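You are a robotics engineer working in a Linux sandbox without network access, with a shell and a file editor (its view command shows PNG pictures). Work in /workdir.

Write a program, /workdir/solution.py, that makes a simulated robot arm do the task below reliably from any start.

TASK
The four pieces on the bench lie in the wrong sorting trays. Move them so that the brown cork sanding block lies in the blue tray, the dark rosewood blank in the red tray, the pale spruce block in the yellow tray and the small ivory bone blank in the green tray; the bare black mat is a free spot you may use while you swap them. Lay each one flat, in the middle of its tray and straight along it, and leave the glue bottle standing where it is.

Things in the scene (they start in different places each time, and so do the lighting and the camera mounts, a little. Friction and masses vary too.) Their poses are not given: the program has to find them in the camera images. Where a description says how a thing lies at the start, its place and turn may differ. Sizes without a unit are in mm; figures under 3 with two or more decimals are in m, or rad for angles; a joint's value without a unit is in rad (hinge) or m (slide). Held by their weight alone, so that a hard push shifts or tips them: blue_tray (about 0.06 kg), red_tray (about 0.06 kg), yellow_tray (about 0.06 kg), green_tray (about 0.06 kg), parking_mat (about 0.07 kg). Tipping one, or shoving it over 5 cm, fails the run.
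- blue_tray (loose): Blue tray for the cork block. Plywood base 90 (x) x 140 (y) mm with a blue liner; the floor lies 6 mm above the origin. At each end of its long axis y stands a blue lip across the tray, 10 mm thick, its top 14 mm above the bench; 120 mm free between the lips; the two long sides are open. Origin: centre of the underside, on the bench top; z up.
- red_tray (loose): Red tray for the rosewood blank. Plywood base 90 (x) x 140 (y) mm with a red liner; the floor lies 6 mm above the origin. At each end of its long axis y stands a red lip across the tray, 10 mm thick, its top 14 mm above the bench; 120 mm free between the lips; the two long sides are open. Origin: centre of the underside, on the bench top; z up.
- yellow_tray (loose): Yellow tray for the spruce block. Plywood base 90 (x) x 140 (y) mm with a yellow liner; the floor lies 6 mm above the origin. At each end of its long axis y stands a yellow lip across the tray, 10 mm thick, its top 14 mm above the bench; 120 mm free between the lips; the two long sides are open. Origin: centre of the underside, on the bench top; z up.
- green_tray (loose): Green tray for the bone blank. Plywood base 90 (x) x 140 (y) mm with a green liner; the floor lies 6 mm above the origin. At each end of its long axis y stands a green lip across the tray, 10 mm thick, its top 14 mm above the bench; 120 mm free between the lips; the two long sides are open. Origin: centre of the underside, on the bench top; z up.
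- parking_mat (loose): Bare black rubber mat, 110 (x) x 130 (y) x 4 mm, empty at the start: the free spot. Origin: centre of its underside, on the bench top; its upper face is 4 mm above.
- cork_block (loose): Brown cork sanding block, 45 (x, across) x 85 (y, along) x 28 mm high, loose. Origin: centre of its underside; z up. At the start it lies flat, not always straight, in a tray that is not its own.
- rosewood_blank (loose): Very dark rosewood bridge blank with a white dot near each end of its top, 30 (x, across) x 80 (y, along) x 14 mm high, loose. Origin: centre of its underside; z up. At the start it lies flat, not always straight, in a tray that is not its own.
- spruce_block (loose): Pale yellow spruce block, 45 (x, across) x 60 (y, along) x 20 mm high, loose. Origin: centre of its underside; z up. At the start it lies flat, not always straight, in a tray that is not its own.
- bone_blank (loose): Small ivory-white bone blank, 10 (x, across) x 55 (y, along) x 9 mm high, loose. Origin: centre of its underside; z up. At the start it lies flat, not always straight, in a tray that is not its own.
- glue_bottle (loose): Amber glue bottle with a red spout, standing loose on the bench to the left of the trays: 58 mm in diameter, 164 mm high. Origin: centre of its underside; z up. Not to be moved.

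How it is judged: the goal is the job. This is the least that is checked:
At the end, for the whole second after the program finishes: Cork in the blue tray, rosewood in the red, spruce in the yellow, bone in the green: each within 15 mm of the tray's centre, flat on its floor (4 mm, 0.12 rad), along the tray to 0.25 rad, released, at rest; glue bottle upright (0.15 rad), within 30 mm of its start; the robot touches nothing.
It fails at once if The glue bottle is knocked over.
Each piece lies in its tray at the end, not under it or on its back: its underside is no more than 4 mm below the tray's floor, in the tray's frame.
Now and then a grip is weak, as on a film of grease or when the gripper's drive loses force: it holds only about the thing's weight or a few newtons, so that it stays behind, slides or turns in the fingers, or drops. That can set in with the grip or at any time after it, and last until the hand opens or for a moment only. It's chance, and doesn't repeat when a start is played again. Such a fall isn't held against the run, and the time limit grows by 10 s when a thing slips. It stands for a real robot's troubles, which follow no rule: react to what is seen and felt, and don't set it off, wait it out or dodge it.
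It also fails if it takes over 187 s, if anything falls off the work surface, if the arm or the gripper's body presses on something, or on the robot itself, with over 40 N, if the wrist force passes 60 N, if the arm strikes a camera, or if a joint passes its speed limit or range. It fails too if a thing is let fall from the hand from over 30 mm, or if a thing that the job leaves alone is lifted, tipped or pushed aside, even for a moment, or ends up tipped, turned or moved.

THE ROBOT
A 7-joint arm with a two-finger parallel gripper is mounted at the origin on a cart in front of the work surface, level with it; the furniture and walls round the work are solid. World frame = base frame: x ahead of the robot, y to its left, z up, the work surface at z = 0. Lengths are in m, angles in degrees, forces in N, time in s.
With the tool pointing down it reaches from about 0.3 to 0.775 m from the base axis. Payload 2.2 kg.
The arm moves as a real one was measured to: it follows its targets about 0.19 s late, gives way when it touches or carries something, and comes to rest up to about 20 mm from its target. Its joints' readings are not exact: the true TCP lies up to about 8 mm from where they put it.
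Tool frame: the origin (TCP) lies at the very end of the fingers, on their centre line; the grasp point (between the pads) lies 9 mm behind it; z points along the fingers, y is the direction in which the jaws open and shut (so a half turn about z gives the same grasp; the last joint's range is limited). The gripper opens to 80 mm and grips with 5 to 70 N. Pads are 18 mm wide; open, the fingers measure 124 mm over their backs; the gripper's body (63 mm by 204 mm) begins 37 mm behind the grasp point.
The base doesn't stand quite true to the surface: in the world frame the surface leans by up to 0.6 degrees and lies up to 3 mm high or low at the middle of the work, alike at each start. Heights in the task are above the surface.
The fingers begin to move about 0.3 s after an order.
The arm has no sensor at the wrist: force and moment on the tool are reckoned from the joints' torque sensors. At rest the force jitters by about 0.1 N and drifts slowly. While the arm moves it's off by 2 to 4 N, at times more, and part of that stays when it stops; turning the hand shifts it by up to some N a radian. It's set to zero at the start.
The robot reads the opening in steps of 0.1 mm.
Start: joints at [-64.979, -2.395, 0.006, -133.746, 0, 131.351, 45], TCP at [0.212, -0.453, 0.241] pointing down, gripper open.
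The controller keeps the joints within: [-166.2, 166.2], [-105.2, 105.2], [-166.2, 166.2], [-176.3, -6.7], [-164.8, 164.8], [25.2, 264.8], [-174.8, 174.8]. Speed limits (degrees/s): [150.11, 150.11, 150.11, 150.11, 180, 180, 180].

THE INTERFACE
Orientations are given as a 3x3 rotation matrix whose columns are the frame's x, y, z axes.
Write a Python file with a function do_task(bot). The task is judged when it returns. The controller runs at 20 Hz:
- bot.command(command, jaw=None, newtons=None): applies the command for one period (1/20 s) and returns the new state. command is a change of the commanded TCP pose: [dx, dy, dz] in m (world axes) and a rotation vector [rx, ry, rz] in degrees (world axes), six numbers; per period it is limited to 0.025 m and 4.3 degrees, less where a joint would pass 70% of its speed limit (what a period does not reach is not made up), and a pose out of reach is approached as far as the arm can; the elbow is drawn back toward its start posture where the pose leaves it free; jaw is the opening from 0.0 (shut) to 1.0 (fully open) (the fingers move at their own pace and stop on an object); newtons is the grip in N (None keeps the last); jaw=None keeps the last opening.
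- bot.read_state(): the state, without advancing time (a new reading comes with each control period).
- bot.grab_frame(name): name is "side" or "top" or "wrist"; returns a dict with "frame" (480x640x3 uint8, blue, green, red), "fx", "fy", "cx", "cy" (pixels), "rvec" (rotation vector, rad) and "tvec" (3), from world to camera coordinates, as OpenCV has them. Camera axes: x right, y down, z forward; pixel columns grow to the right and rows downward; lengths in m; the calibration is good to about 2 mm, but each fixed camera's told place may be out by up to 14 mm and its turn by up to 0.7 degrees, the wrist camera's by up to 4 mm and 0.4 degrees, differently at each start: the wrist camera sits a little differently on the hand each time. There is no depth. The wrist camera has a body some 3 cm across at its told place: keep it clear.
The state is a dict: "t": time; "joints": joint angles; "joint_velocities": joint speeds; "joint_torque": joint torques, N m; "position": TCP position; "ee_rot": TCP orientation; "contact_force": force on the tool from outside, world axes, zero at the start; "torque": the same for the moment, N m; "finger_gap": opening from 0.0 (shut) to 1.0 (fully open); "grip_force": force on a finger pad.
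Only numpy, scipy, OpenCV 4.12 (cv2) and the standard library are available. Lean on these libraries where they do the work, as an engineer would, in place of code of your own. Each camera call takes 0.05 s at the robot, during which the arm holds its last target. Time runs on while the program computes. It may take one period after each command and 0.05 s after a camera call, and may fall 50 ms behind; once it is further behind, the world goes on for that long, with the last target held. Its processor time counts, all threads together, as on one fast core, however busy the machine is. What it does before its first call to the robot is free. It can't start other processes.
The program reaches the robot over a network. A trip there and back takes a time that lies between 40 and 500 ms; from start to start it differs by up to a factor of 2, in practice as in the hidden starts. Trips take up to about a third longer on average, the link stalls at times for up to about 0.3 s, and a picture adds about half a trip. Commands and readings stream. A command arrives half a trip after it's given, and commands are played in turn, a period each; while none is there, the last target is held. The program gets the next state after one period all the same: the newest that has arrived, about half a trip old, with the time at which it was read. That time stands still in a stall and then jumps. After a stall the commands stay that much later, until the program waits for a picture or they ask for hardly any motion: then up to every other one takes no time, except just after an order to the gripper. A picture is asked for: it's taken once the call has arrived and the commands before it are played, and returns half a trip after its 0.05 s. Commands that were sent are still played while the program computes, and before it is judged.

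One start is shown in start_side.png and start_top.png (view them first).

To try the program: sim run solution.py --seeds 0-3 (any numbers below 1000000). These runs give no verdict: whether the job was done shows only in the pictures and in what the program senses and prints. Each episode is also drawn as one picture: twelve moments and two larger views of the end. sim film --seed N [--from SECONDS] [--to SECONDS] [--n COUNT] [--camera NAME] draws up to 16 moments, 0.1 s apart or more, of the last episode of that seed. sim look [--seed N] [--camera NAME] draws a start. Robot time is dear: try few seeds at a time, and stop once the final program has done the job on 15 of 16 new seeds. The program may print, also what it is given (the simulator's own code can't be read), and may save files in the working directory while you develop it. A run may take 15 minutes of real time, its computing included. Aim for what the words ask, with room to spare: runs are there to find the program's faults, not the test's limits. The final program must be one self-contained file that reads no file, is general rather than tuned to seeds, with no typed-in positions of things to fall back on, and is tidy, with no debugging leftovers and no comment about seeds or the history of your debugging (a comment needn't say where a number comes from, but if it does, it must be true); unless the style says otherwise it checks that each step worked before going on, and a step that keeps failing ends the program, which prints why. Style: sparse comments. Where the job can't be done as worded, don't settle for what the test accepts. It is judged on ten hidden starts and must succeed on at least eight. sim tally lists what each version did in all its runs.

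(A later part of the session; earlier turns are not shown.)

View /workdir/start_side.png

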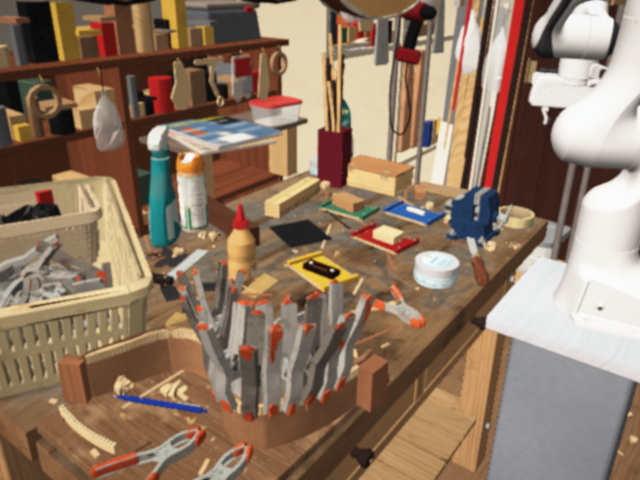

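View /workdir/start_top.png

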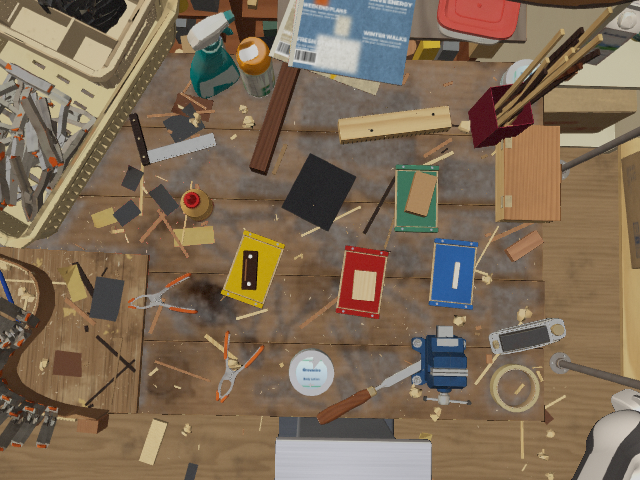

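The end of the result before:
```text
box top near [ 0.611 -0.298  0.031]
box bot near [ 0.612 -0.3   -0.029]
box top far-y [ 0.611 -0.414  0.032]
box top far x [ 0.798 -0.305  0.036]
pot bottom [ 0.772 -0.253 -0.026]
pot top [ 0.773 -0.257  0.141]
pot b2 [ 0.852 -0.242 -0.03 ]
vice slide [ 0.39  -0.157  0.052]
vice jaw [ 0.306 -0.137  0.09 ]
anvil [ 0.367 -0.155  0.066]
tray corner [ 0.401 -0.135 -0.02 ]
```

```bash
cd /workdir; cat > probe1.py <<'E'
import numpy as np, cv2, pickle
from scipy.spatial.transform import Rotation as Ro
HUE={'blue':(100,120),'red':(-6,6),'yellow':(21,32),'green':(60,90)}
def down(y): return Ro.from_euler('z',y,degrees=True)*Ro.from_euler('x',180,degrees=True)
def do_task(bot):
    log=[];ims=[]
    f=bot.grab_frame('top'); top=f
    R=cv2.Rodrigues(f['rvec'])[0];c=-R.T@f['tvec']
    hsv=cv2.cvtColor(f['frame'],cv2.COLOR_BGR2HSV).astype(int);T={}
    for n,(a,b) in HUE.items():
        m=(((hsv[...,0]-a)%180<=b-a)&(hsv[...,1]>(170 if n in('yellow','red') else 90))&(hsv[...,2]>100)).astype(np.uint8);m[:130]=0;m[345:]=0;m[:,:200]=0;m[:,500:]=0
        m=cv2.morphologyEx(m,cv2.MORPH_CLOSE,np.ones((5,5)))
        k=max(cv2.findContours(m,0,1)[0],key=lambda k:cv2.contourArea(cv2.convexHull(k)));u,v=cv2.minAreaRect(k)[0]
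        d=R.T@[(u-f['cx'])/f['fx'],(v-f['cy'])/f['fy'],1];T[n]=c-d*c[2]/d[2]
    print(T)
    s=bot.read_state();st={'p':s['position'].copy(),'r':Ro.from_matrix(s['ee_rot'])}
    def step(p,r,jaw=None):
        s=bot.command(np.r_[p-st['p'],(r*st['r'].inv()).as_rotvec(degrees=True)],jaw=jaw);st['p']=p.copy();st['r']=r;log.append((p.copy(),r.as_matrix(),s))
    def move(p,r,T,w=1.5,jaw=None):
        p0,r0=st['p'],st['r'];rv=(r*r0.inv()).as_rotvec();n=int(T*20)
        for i in range(1,n+1):
            u=i/n;u=u**3*(10-15*u+6*u*u);step(p0+(np.array(p)-p0)*u,Ro.from_rotvec(rv*u)*r0,jaw)
        for i in range(int(w*20)): step(st['p'],st['r'])
    def snap(n): ims.append((n,bot.grab_frame('wrist'),bot.read_state()))
    move([.5,-.1,.24],down(0),2.5);snap('survey')
    for n in sorted(T,key=lambda n:T[n][1]):
        x,y,_=T[n]
        move([x,y,.14],down(0),1.5);snap(n)
        if y<.15:
            move([x-.02,y,.08],down(10),1);snap(n)
            move([x-.015,y,.08],down(10),.3,1);move([x-.015,y+.005,.08],down(10),.3,1);move([x-.015,y+.005,.085],down(10),.3,1)
            move([x,y,.14],down(0),.7,0)
    for j in (.5,0,1): move(st['p'],st['r'],.1,1.6,j);snap('jaw')
    pickle.dump((top,T,log,ims),open('data/p1_%d.pkl'%int(top['tvec'][1]*1e4),'wb'))
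E
sim run probe1.py --seeds 0-1; cat > an.py <<'E'
import pickle,glob,numpy as np,cv2
from scipy.spatial.transform import Rotation as Ro
try:
    import matplotlib; print('mpl')
except Exception as e: print(e)
np.set_printoptions(precision=1,suppress=True,linewidth=200)
I=[]
for f in sorted(glob.glob('data/p1_*')):
    top,T,log,ims=pickle.load(open(f,'rb'))
    I+=[i[1]['frame'] for i in ims][:6]
I[-1]=ims[-2][1]['frame']
for p,r,s in log[:520:4]:
    print('%.2f'%s['t'],p*1e3,(s['position']-p)*1e3,Ro.from_matrix(s['ee_rot']@r.T).as_rotvec(degrees=True),s['contact_force'])
print([(round(s['t'],2),round(s['finger_gap']*80,1),round(s['grip_force'])) for p,r,s in log[-102::2]])
cv2.imwrite('m.png',np.vstack([np.hstack(I[k:k+3]) for k in range(0,12,3)]))
E
python3 an.py
```

View /workdir/m.png

```text
seed 0: ran (45.89 s)
  peaks (forces smoothed over 0.04 s; joint_speed as a share of its limit): {'wrist_N': 1.01, 'joint_speed': 0.32}
  printed:
    {'blue': array([0.6669837 , 0.11337611, 0.        ]), 'red': array([ 0.47564982, -0.1662684 ,  0.        ]), 'yellow': array([0.49367725, 0.20012866, 0.        ]), 'green': array([0.49823013, 0.02073006, 0.        ])}
seed 1: ran (45.99 s)
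  peaks (forces smoothed over 0.04 s; joint_speed as a share of its limit): {'wrist_N': 1.31, 'joint_speed': 0.33}
  printed:
    {'blue': array([0.46008372, 0.25684341, 0.        ]), 'red': array([ 0.46122574, -0.1765966 ,  0.        ]), 'yellow': array([ 0.64919729, -0.18793803,  0.        ]), 'green': array([ 0.46290929, -0.03468721,  0.        ])}
seed 0 drawn, picture: /workdir/pics/film_6_0.png
seed 1 drawn, picture: /workdir/pics/film_6_1.png
2 run
No module named 'matplotlib'
0.17 [ 211.3 -452.6  237.5] [-0. -0. -0.] [ 0.  0. -0.] [ 0. -0.  0.]
0.36 [ 213.8 -449.6  237.5] [-2.4 -3.  -0. ] [ 0.   0.  -0.6] [-0.  -0.2  0. ]
0.57 [ 223.9 -437.3  237.6] [-12.3 -15.3  -0.2] [ 0.   0.  -2.8] [-0.4 -0.3 -0.1]
0.72 [ 244.3 -412.3  237.8] [-28.5 -38.   -0.5] [ 0.   0.1 -6.8] [-1.6 -0.5 -0.5]
0.96 [ 274.8 -375.1  238. ] [-37.7 -57.7  -4.6] [ 0.5  0.5 -9.9] [-1.9 -1.3 -0.7]
1.17 [ 313.1 -328.3  238.4] [-45.9 -71.6  -5.7] [  0.6   1.  -12.3] [-3.3 -1.1 -0.2]
1.36 [ 355.7 -276.3  238.7] [-52.7 -80.4  -4.4] [  0.5   1.2 -14.2] [-4.6 -0.9 -0.3]
1.57 [ 398.2 -224.3  239.1] [-51.9 -76.6  -2.7] [  0.4   1.2 -14.2] [-6.5 -0.7 -0.7]
1.76 [ 436.5 -177.5  239.5] [-50.8 -70.1  -2. ] [  0.1   1.1 -13.6] [-6.  -0.8 -2.1]
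1.96 [ 467.  -140.3  239.7] [-48.4 -54.2  -1.1] [ -0.4   0.8 -11.4] [-7.5 -1.1 -1.1]
2.17 [ 487.4 -115.4  239.9] [-37.5 -34.5   2. ] [-0.4  0.2 -8.3] [-8.7 -1.8 -1.3]
2.37 [ 497.5 -103.   240. ] [-23.2 -17.5   1.8] [ 0.1 -0.2 -5.2] [-9.7 -3.7 -1.9]
2.57 [ 500. -100.  240.] [-10.2  -4.4  -0.1] [ 0.3 -0.3 -2.6] [-9.  -3.7 -0.6]
2.77 [ 500. -100.  240.] [-3.3  2.  -1.4] [ 0.4 -0.3 -1.3] [-9.7 -3.8 -1. ]
2.97 [ 500. -100.  240.] [-2.4  1.4 -1.4] [ 0.4 -0.4 -1.1] [-9.7 -3.6 -0.6]
3.17 [ 500. -100.  240.] [-2.4  0.7 -1.3] [ 0.4 -0.4 -1. ] [-9.2 -3.3 -1.2]
3.37 [ 500. -100.  240.] [-2.4  0.9 -1.3] [ 0.4 -0.4 -1. ] [-9.2 -3.5 -1. ]
3.56 [ 500. -100.  240.] [-2.4  1.  -1.2] [ 0.4 -0.4 -1. ] [-9.4 -3.3 -0.9]
3.76 [ 500. -100.  240.] [-2.4  0.9 -1.2] [ 0.4 -0.4 -1. ] [-9.4 -3.3 -1.1]
3.96 [ 500. -100.  240.] [-2.4  0.9 -1.1] [ 0.4 -0.4 -0.9] [-9.4 -3.3 -1. ]
4.35 [ 500. -100.  240.] [-2.3  0.9 -1.1] [ 0.4 -0.4 -0.9] [-9.4 -3.3 -1.1]
4.55 [ 499.1 -102.4  236.5] [-1.5  3.2  2.5] [ 0.4 -0.4 -0.9] [-9.3 -3.2 -1.1]
4.75 [ 496.  -110.8  223.7] [ 1.  10.1 13.9] [ 0.4 -0.2 -1. ] [-9.1 -2.7 -0.4]
4.94 [ 490.8 -124.9  202.4] [ 5.  17.3 28.4] [ 0.5  0.1 -1. ] [-9.5 -1.4  0. ]
5.15 [ 484.8 -141.3  177.6] [ 8.2 19.4 33.4] [ 0.5  0.1 -1. ] [-10.   -3.    0.8]
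5.35 [ 479.6 -155.5  156.3] [ 7.7 18.2 28.9] [ 0.6  0.1 -0.9] [-9.4 -2.1  0.4]
5.53 [ 476.5 -163.9  143.5] [ 5.8 13.9 20.1] [ 0.6  0.2 -0.9] [-8.9 -3.3 -0.2]
5.75 [ 475.7 -166.2  140. ] [3.  5.5 6.6] [ 0.6  0.3 -1. ] [-8.7 -3.   0.4]
5.95 [ 475.6 -166.3  140. ] [2.  2.1 0.4] [ 0.7  0.4 -1. ] [-8.6 -2.8 -0. ]
6.15 [ 475.6 -166.3  140. ] [2.  2.  0.1] [ 0.7  0.4 -1. ] [-8.8 -2.5  0.2]
6.35 [ 475.6 -166.3  140. ] [2.  1.8 0.2] [ 0.6  0.4 -1. ] [-8.7 -2.3  0.2]
6.54 [ 475.6 -166.3  140. ] [1.8 1.3 0.2] [ 0.6  0.4 -1. ] [-8.7 -2.3  0.1]
6.75 [ 475.6 -166.3  140. ] [1.6 0.9 0.2] [ 0.6  0.4 -1. ] [-8.7 -1.9  0. ]
6.94 [ 475.6 -166.3  140. ] [1.5 0.5 0.1] [ 0.6  0.4 -1. ] [-8.9 -1.8 -0.1]
7.15 [ 475.6 -166.3  140. ] [1.4 0.1 0.1] [ 0.6  0.4 -1. ] [-9.1 -1.7 -0.2]
7.50 [ 475.6 -166.3  139.9] [ 1.2 -0.3  0.2] [ 0.6  0.4 -1. ] [-8.7 -1.8 -0.4]
7.69 [ 473.6 -166.3  133.8] [ 3.3 -0.2  6.3] [ 0.6  0.4 -2. ] [-8.6 -1.6 -0.4]
7.90 [ 467.5 -166.3  115.6] [ 8.7 -0.4 22.5] [ 0.5  0.3 -4.1] [-8.  -2.1  0.7]
8.09 [ 460.4 -166.3   94.1] [11.   0.1 30.7] [ 0.5  0.1 -5.2] [-8.4 -2.7  1.3]
8.29 [ 456.2 -166.3   81.6] [ 7.7  1.5 20.5] [ 0.5  0.1 -3.9] [-10.2  -4.5   1.5]
8.49 [ 455.6 -166.3   80. ] [3.2 2.7 4.2] [ 0.7  0.3 -1.8] [-9.7 -4.5  0.6]
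8.70 [ 455.6 -166.3   80. ] [ 2.2  2.8 -0.8] [ 0.7  0.4 -1.1] [-10.1  -4.4   0.7]
8.90 [ 455.6 -166.3   80. ] [ 2.3  2.6 -0.7] [ 0.7  0.4 -1. ] [-10.   -4.3   0.6]
9.09 [ 455.6 -166.3   80. ] [ 2.2  2.3 -0.8] [ 0.7  0.4 -1. ] [-10.2  -4.4   0.6]
9.30 [ 455.6 -166.3   80. ] [ 2.1  2.  -0.8] [ 0.7  0.4 -0.9] [-10.1  -4.4   0.7]
9.45 [ 455.6 -166.3   80. ] [ 2.   1.8 -0.8] [ 0.7  0.4 -0.9] [-10.1  -4.2   0.5]
9.70 [ 455.6 -166.3   80. ] [ 1.9  1.5 -0.7] [ 0.7  0.4 -0.9] [-10.1  -4.5   0.5]
9.90 [ 455.6 -166.3   80. ] [ 1.8  1.4 -0.8] [ 0.7  0.4 -0.9] [-10.1  -4.5   0.6]
10.29 [ 458.1 -166.3   80. ] [-0.8  0.9 -0.8] [ 0.7  0.4 -0.9] [-10.   -4.5   0.5]
10.49 [ 460.6 -166.3   80. ] [-3.2  0.9 -0.7] [ 0.7  0.4 -0.9] [-10.   -4.4   0.5]
10.68 [ 460.6 -166.3   80. ] [-3.1  0.9 -0.7] [ 0.6  0.4 -0.9] [-10.   -4.4   0.5]
10.89 [ 460.6 -166.3   80. ] [-3.1  0.9 -0.7] [ 0.6  0.4 -0.9] [-10.1  -4.4   0.6]
11.09 [ 460.6 -166.3   80. ] [-3.1  1.  -0.7] [ 0.6  0.4 -0.9] [-10.1  -4.4   0.4]
11.29 [ 460.6 -166.3   80. ] [-3.   1.2 -0.7] [ 0.6  0.4 -0.9] [-10.4  -4.6   0.2]
11.49 [ 460.6 -166.1   80. ] [-3.   1.1 -0.7] [ 0.6  0.4 -0.9] [-10.4  -4.6   0.1]
11.69 [ 460.6 -161.4   80. ] [-2.9 -3.4 -0.7] [ 0.6  0.4 -0.9] [-10.4  -4.8   0.1]
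11.88 [ 460.6 -161.3   80. ] [-2.1 -1.3 -0.7] [ 0.6  0.4 -0.6] [-10.   -5.6  -0.5]
12.09 [ 460.6 -161.3   80. ] [-1.4  0.7 -0.7] [ 0.6  0.4 -0.3] [-9.8 -5.8 -0.9]
12.29 [ 460.6 -161.3   80. ] [-1.5  0.3 -0.7] [ 0.6  0.4 -0.4] [-10.1  -5.4  -0.9]
12.49 [ 460.6 -161.3   80. ] [-1.6  0.1 -0.7] [ 0.6  0.4 -0.4] [-10.   -5.2  -0.8]
12.69 [ 460.6 -161.3   80. ] [-1.6  0.1 -0.7] [ 0.6  0.4 -0.4] [-10.   -5.2  -0.9]
12.88 [ 460.6 -161.3   82.5] [-1.6  0.1 -3.2] [ 0.6  0.4 -0.4] [-10.   -5.1  -0.8]
13.09 [ 460.6 -161.3   85. ] [-1.6  0.1 -5.7] [ 0.6  0.4 -0.4] [-9.9 -5.1 -0.8]
13.28 [ 460.6 -161.3   85. ] [-1.2 -0.  -5.5] [ 0.6  0.4 -0.4] [-10.2  -5.5  -1. ]
13.49 [ 460.6 -161.3   85. ] [-1.  -0.1 -5.3] [ 0.5  0.3 -0.4] [-10.7  -5.2  -0.9]
13.69 [ 460.6 -161.3   85. ] [-1.  -0.1 -5.3] [ 0.5  0.3 -0.4] [-10.5  -5.2  -0.9]
13.88 [ 460.6 -161.3   85. ] [-1.1 -0.1 -5.4] [ 0.5  0.3 -0.4] [-10.5  -5.2  -1. ]
14.09 [ 460.7 -161.3   85.2] [-1.1 -0.1 -5.5] [ 0.5  0.3 -0.3] [-10.6  -5.2  -1. ]
14.28 [ 464.3 -162.5   98.5] [ -4.7   1.  -18.8] [0.5 0.3 2.1] [-10.8  -5.1  -1. ]
14.49 [ 472.  -165.   126.5] [ -8.1   0.6 -41. ] [ 0.2 -0.3  6.4] [-10.7  -4.6  -2.2]
14.68 [ 475.6 -166.3  139.8] [ -3.4  -1.8 -33.2] [-0.1 -0.5  4.9] [-10.3  -3.2  -3.3]
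14.88 [ 475.8 -164.7  140. ] [ 3.2 -4.9 -8.5] [-0.3 -0.9  1.9] [-8.8 -4.2 -1.2]
15.08 [ 477.6 -150.1  140. ] [  1.9 -19.3  -2.9] [-0.4 -1.1  1.2] [-9.9 -3.8 -2.3]
15.29 [ 481.6 -117.3  140. ] [  0.4 -43.7  -3.1] [-0.3 -1.   0.9] [-9.6 -6.  -0.5]
15.49 [486.9 -72.8 140. ] [  1.2 -59.5  -4.9] [-0.  -0.8  0.7] [-10.8  -5.6  -0.3]
15.69 [492.3 -28.2 140. ] [  2.8 -57.5  -6.7] [ 0.4 -0.6  0.6] [-8.1 -3.9 -0.7]
15.88 [496.3   4.5 140. ] [  4.  -43.3  -6.2] [ 0.7 -0.5  0.6] [-10.1  -3.4  -0.4]
16.09 [498.   19.1 140. ] [  3.9 -18.9  -5.9] [ 0.7 -0.5  0.7] [-9.6 -3.  -0.7]
16.28 [498.2  20.7 140. ] [ 3.4 -3.1 -5.8] [ 0.7 -0.5  0.7] [-10.   -3.8  -0.2]
16.49 [498.2  20.7 140. ] [ 3.3 -0.2 -5.8] [ 0.7 -0.5  0.7] [-10.3  -4.7  -0.2]
16.69 [498.2  20.7 140. ] [ 3.3 -0.4 -5.9] [ 0.7 -0.5  0.7] [-10.4  -4.4  -0.2]
16.88 [498.2  20.7 140. ] [ 3.3 -1.  -5.9] [ 0.7 -0.5  0.7] [-10.   -4.1  -0.3]
17.09 [498.2  20.7 140. ] [ 3.3 -1.1 -5.9] [ 0.6 -0.5  0.7] [-10.   -4.1  -0.2]
17.29 [498.2  20.7 140. ] [ 3.3 -1.2 -6. ] [ 0.6 -0.5  0.7] [-9.9 -4.2 -0.3]
17.48 [498.2  20.7 140. ] [ 3.3 -1.3 -6. ] [ 0.5 -0.5  0.7] [-10.1  -4.4  -0.5]
17.69 [498.2  20.7 140. ] [ 3.3 -1.4 -6.1] [ 0.5 -0.5  0.7] [-10.2  -4.4  -0.8]
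18.08 [497.7  20.7 138.4] [ 3.8 -1.6 -4.6] [ 0.4 -0.5  0.5] [-10.1  -4.1  -0.6]
18.29 [493.5  20.7 125.9] [ 8.  -1.5  8. ] [ 0.4 -0.5 -1.6] [-10.   -4.2  -0.6]
18.49 [486.4  20.7 104.4] [11.7 -0.4 26.4] [ 0.3 -0.  -4.7] [-8.5 -4.   1.3]
18.69 [480.3  20.7  86.2] [10.9  0.2 31.4] [ 0.4  0.3 -5.6] [-9.8 -3.4  1. ]
18.88 [478.3  20.7  80.1] [ 6.5  0.2 19.1] [ 0.4  0.3 -3.7] [-8.6 -5.   0.4]
19.08 [478.2  20.7  80. ] [1.6 0.3 3.1] [ 0.4  0.5 -1.7] [-9.1 -5.   0.2]
19.29 [478.2  20.7  80. ] [ 0.8 -0.1 -0.7] [ 0.5  0.6 -1.2] [-9.4 -3.9  0.6]
19.49 [478.2  20.7  80. ] [ 0.9 -0.1 -0.7] [ 0.4  0.6 -1.1] [-9.6 -4.   0.3]
19.69 [478.2  20.7  80. ] [ 1.  -0.1 -0.7] [ 0.4  0.6 -1. ] [-9.5 -3.8  0.5]
19.89 [478.2  20.7  80. ] [ 1.  -0.2 -0.7] [ 0.3  0.6 -1. ] [-9.5 -3.7  0.5]
20.09 [478.2  20.7  80. ] [ 1.  -0.3 -0.8] [ 0.3  0.6 -0.9] [-9.5 -3.5  0.5]
20.29 [478.2  20.7  80. ] [ 0.9 -0.4 -0.8] [ 0.2  0.6 -0.9] [-9.5 -3.6  0.4]
20.70 [478.4  20.7  80. ] [ 0.8 -0.6 -0.8] [ 0.1  0.6 -0.9] [-9.3 -3.6  0.2]
20.90 [483.1  20.7  80. ] [-3.8 -0.6 -0.8] [ 0.1  0.6 -0.8] [-9.3 -3.6  0.3]
21.10 [483.2  20.7  80. ] [-3.8 -0.8 -0.7] [ 0.1  0.5 -0.8] [-9.5 -3.5  0.2]
21.30 [483.2  20.7  80. ] [-3.6 -0.9 -0.6] [ 0.1  0.5 -0.8] [-9.7 -3.4  0.2]
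21.49 [483.2  20.7  80. ] [-3.5 -1.  -0.6] [ 0.   0.5 -0.8] [-9.8 -3.3  0.3]
21.70 [483.2  20.7  80. ] [-3.5 -1.  -0.6] [ 0.   0.5 -0.7] [-9.8 -3.3  0.1]
21.89 [483.2  20.7  80. ] [-3.5 -1.1 -0.6] [-0.   0.5 -0.7] [-9.7 -3.2  0.1]
22.10 [483.2  23.2  80. ] [-3.5 -3.7 -0.6] [-0.   0.5 -0.7] [-9.7 -3.2  0.2]
22.15 [483.2  25.7  80. ] [-3.5 -6.1 -0.6] [-0.   0.5 -0.7] [-9.8 -3.2  0.2]
22.50 [483.2  25.7  80. ] [-3.5 -2.4 -0.5] [-0.   0.5 -0.3] [-9.6 -4.2 -0.3]
22.70 [483.2  25.7  80. ] [-3.5 -1.6 -0.5] [-0.   0.5 -0.2] [-9.6 -4.7 -0.6]
22.90 [483.2  25.7  80. ] [-3.5 -1.8 -0.5] [-0.1  0.5 -0.2] [-9.6 -4.4 -0.4]
23.09 [483.2  25.7  80. ] [-3.5 -1.9 -0.5] [-0.1  0.5 -0.2] [-9.6 -4.6 -0.4]
23.30 [483.2  25.7  80.2] [-3.5 -1.9 -0.7] [-0.1  0.5 -0.2] [-9.6 -4.5 -0.4]
23.50 [483.2  25.7  84.8] [-3.5 -1.9 -5.3] [-0.1  0.5 -0.1] [-9.7 -4.5 -0.4]
23.70 [483.2  25.7  85. ] [-2.2 -1.9 -4.7] [-0.1  0.3 -0.1] [-10.5  -4.9  -0.5]
23.90 [483.2  25.7  85. ] [-1.3 -1.8 -4.2] [-0.1  0.2 -0.1] [-10.5  -4.9  -1.1]
24.06 [483.2  25.7  85. ] [-1.3 -1.8 -4.2] [-0.2  0.2 -0.1] [-10.6  -4.9  -1.3]
24.29 [483.2  25.7  85. ] [-1.2 -1.9 -4.2] [-0.2  0.2 -0.1] [-10.5  -5.   -1.2]
24.50 [483.2  25.7  85. ] [-1.3 -1.9 -4.2] [-0.2  0.2 -0.1] [-10.6  -5.   -1.2]
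24.69 [484.3  25.4  88.8] [-2.3 -1.6 -8. ] [-0.2  0.2  0.6] [-10.6  -4.8  -1.1]
24.90 [490.7  23.2 112.5] [ -7.8   0.2 -31. ] [-0.2  0.1  4.8] [-11.4  -4.6  -1.6]
25.10 [497.2  21.1 136.2] [ -6.6  -0.5 -43.6] [-0.2 -0.5  6.8] [-11.   -3.9  -3.3]
25.29 [498.3  20.8 140. ] [  1.4  -2.8 -21.7] [-0.4 -0.7  3.4] [-9.9 -3.8 -1.2]
25.50 [504.2  24.  140. ] [-1.2 -6.7 -3.9] [-0.4 -1.1  1.6] [-9.5 -3.4 -0.6]
25.70 [525.8  35.8 140. ] [-22.4 -17.4  -2.6] [-0.4 -1.2  1.3] [-10.1  -4.5  -0.7]
25.78 [561.8  55.6 140. ] [-56.2 -35.2  -1.4] [-0.4 -1.3  1.2] [-11.   -4.5   0.1]
26.10 [603.5  78.5 140. ] [-67.4 -39.6   3.7] [-0.3 -1.5  1.1] [-9.9 -3.9  0.6]
26.29 [639.5  98.3 140. ] [-82.4 -47.9   3. ] [-0.2 -1.4  1. ] [-11.8  -4.7  -2.3]
26.50 [661.  110.1 140. ] [-64.3 -36.3   6.3] [-0.  -1.5  1. ] [-11.6  -4.1   0.1]
26.69 [666.9 113.3 140. ] [-35.5 -19.    4.8] [ 0.1 -1.4  1. ] [-10.7  -3.5  -1. ]
26.90 [667.  113.4 140. ] [-10.9  -6.7   0.2] [ 0.2 -1.3  1. ] [-10.6  -4.5  -0.6]
[(39.03, 79.9, 0), (39.13, 79.9, 0), (39.22, 79.9, 0), (39.33, 79.9, 0), (39.43, 73.9, 0), (39.53, 64.3, 0), (39.63, 54.5, 0), (39.73, 44.6, 0), (39.83, 40.6, 0), (39.92, 40.1, 0), (40.02, 40.0, 0), (40.12, 40.0, 0), (40.22, 40.0, 0), (40.33, 40.0, 0), (40.43, 40.0, 0), (40.53, 40.0, 0), (40.63, 40.0, 0), (40.88, 40.0, 0), (40.98, 40.0, 0), (41.08, 40.0, 0), (41.17, 40.0, 0), (41.28, 34.5, 0), (41.38, 25.2, 0), (41.48, 15.4, 0), (41.58, 5.4, 0), (41.68, 0.7, 0), (41.78, 0.5, 0), (41.88, 0.5, 0), (41.98, 0.5, 0), (42.08, 0.5, 0), (42.18, 0.5, 0), (42.27, 0.5, 0), (42.38, 0.5, 0), (42.48, 0.5, 0), (42.73, 0.5, 0), (42.83, 0.5, 0), (42.94, 0.5, 0), (43.02, 0.5, 0), (43.13, 5.2, 0), (43.24, 15.3, 0), (43.34, 25.1, 0), (43.44, 35.0, 0), (43.53, 44.1, 0), (43.64, 55.0, 0), (43.74, 64.9, 0), (43.83, 74.0, 0), (43.88, 77.5, 0), (44.03, 79.9, 0), (44.14, 79.9, 0), (44.24, 79.9, 0), (44.34, 79.9, 0)]
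```

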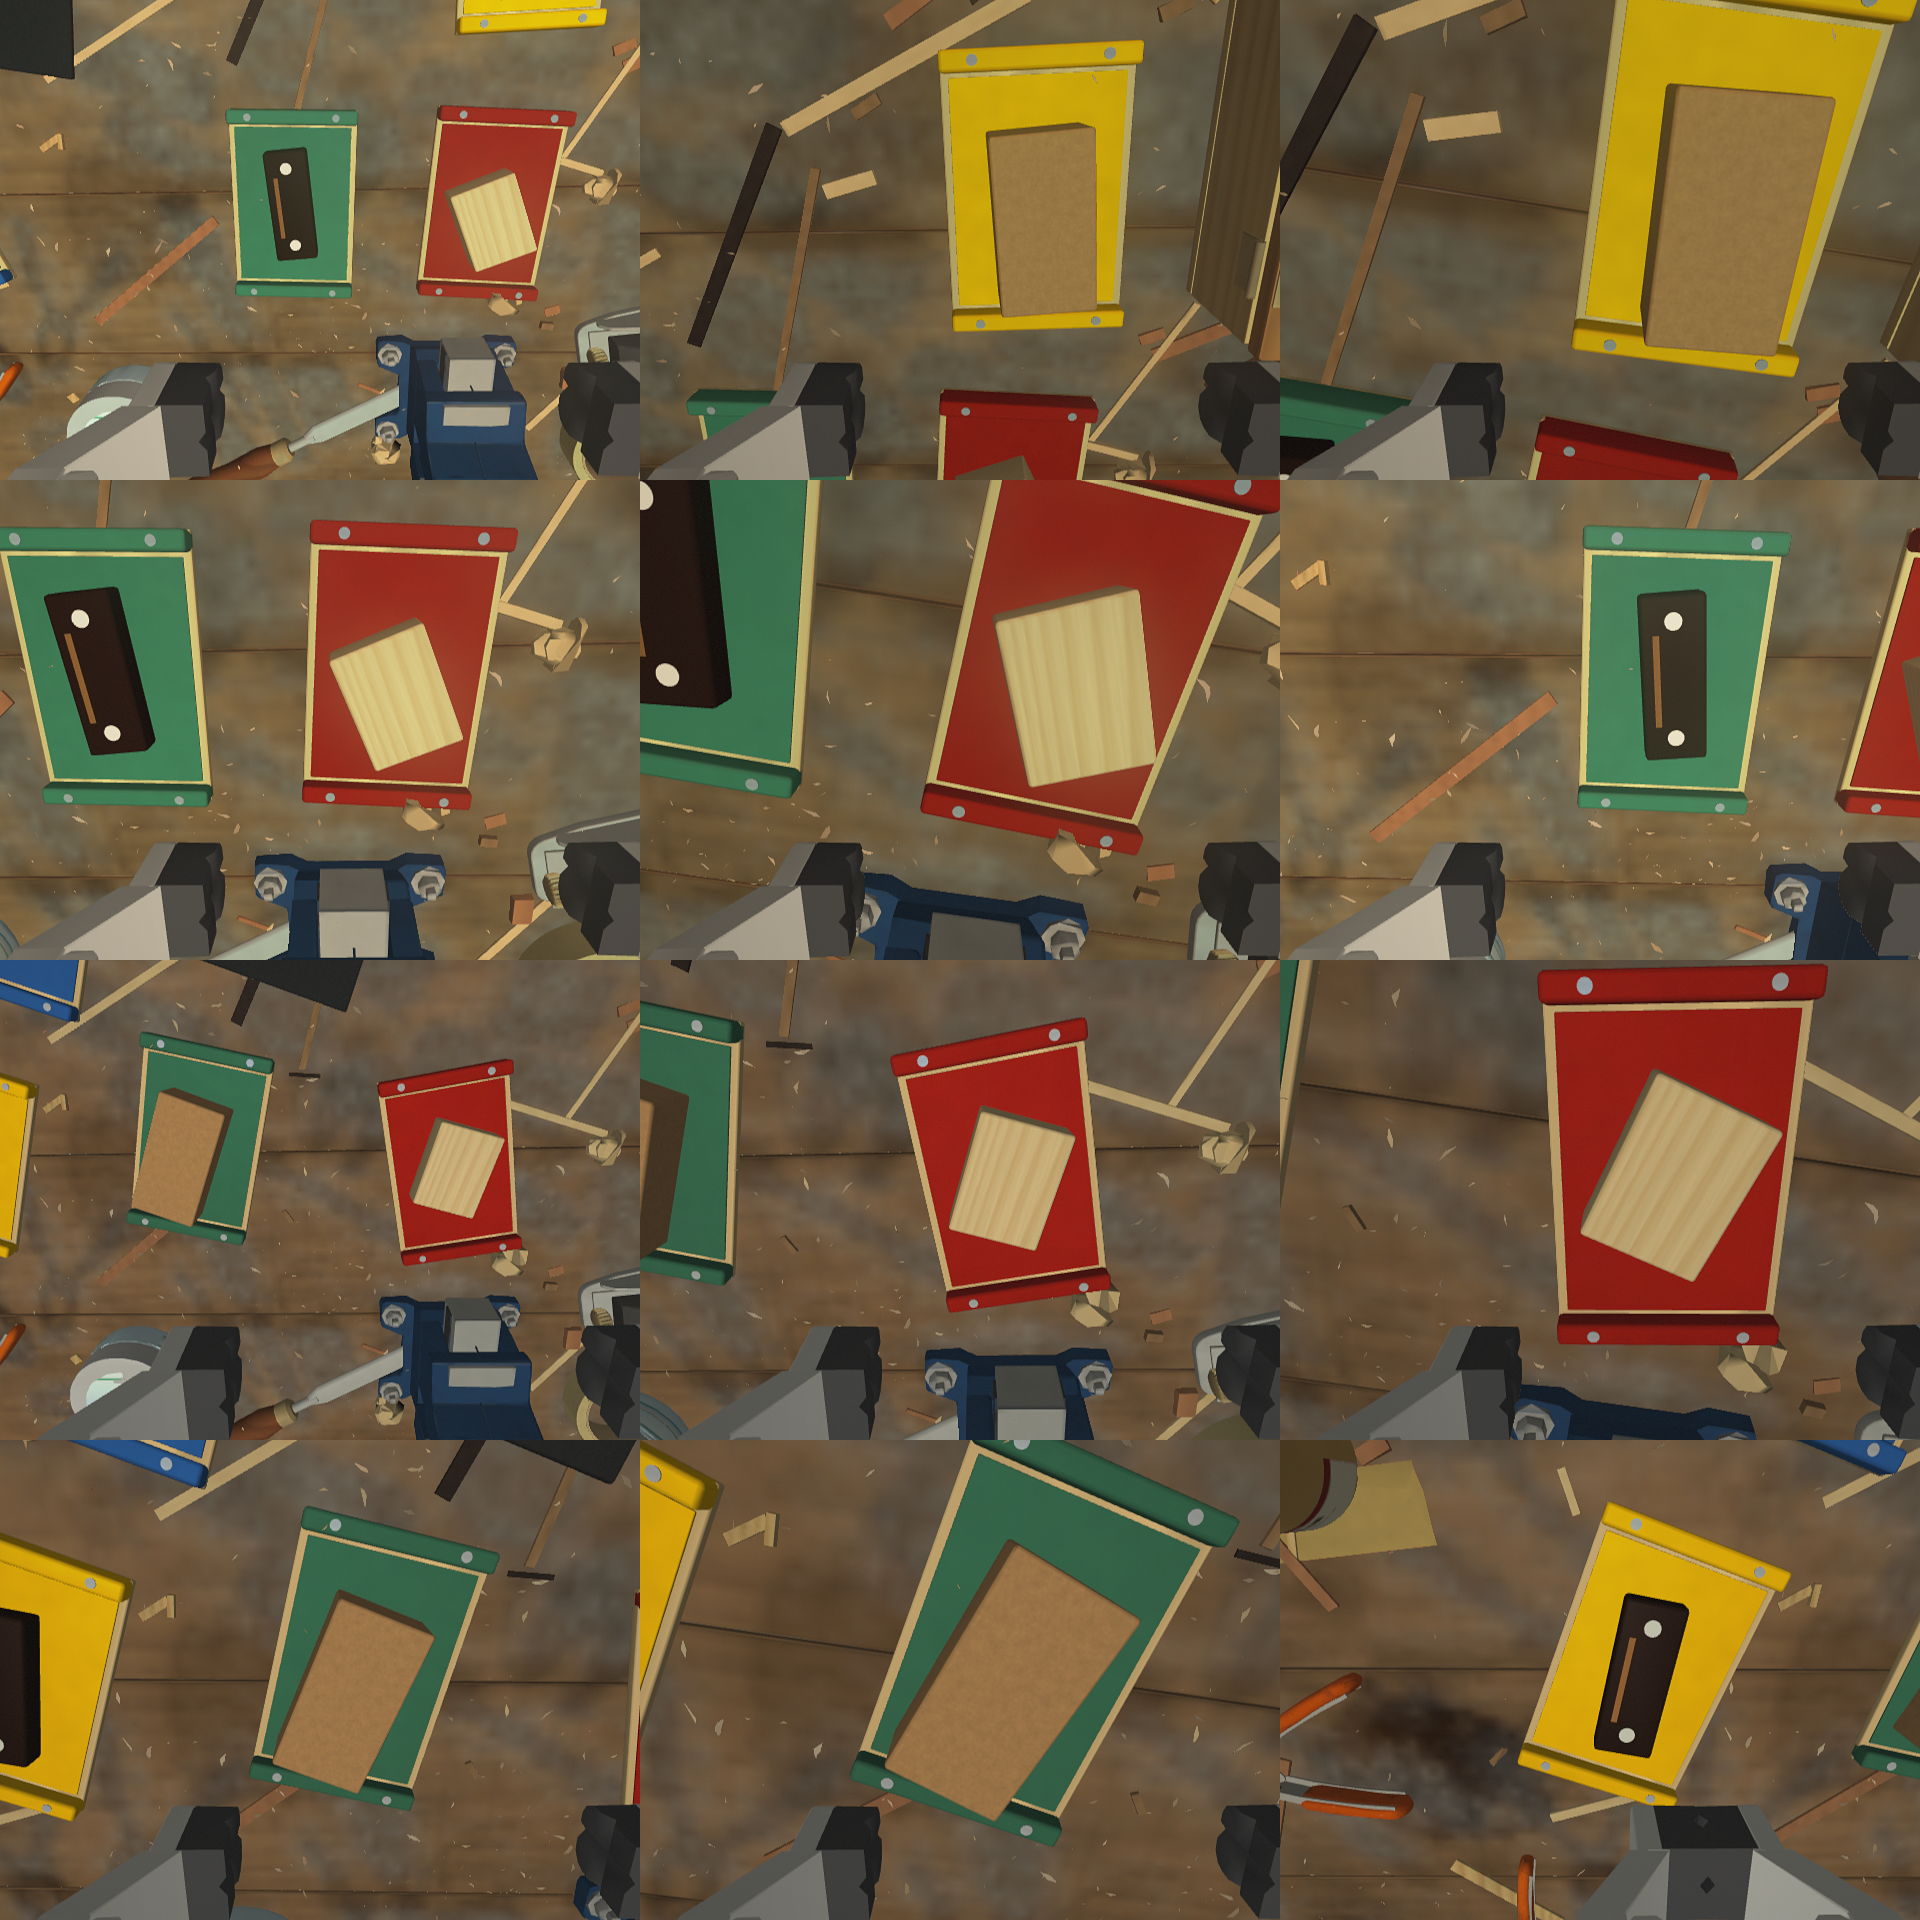

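```bash
cd /workdir; for s in $(seq 10 59); do sim look --seed $s --camera wrist; done | tail -1; cat > an2.py <<'E'
import pickle,glob,numpy as np,cv2
np.set_printoptions(precision=2,suppress=True,linewidth=200)
F=[];C=[]
for i in range(44,94):
    im=cv2.imread(f'pics/look_{i}.png');a=im.astype(int)
    m=(a.max(2)<75)&(np.ptp(a,axis=2)<10)
    if i<56: C.append(np.vstack([np.hstack([im[330:,140:280],im[330:,510:]]),np.repeat(np.hstack([m[330:,140:280],m[330:,510:]])[...,None]*255,3,2).astype(np.uint8)]))
cv2.imwrite('m.png',cv2.resize(np.vstack([np.hstack(C[k:k+4]) for k in (0,4,8)]),None,fx=1.7,fy=1.7))
I=[]
for f in sorted(glob.glob('data/p1_*')):
    top,T,log,ims=pickle.load(open(f,'rb'))
    for n,w,s in ims:
        if n in('blue','red') and s['position'][2]>.1:
            K=np.array([[w['fx'],0,w['cx']],[0,w['fy'],w['cy']],[0,0,1]]);R=cv2.Rodrigues(w['rvec'])[0]
            r=.00025;o=T[n]+[.1,.08,.006]
            H=K@np.c_[R@[0,-r,0],R@[-r,0,0],R@o+w['tvec']]
            I.append(cv2.warpPerspective(w['frame'],H,(640,800),flags=cv2.WARP_INVERSE_MAP|1))
cv2.imwrite('m2.png',np.vstack([np.hstack(I[:2]),np.hstack(I[2:4])]))
E
python3 an2.py
```

View /workdir/m.png

View /workdir/m2.png

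```text
picture: /workdir/pics/look_93.png
```

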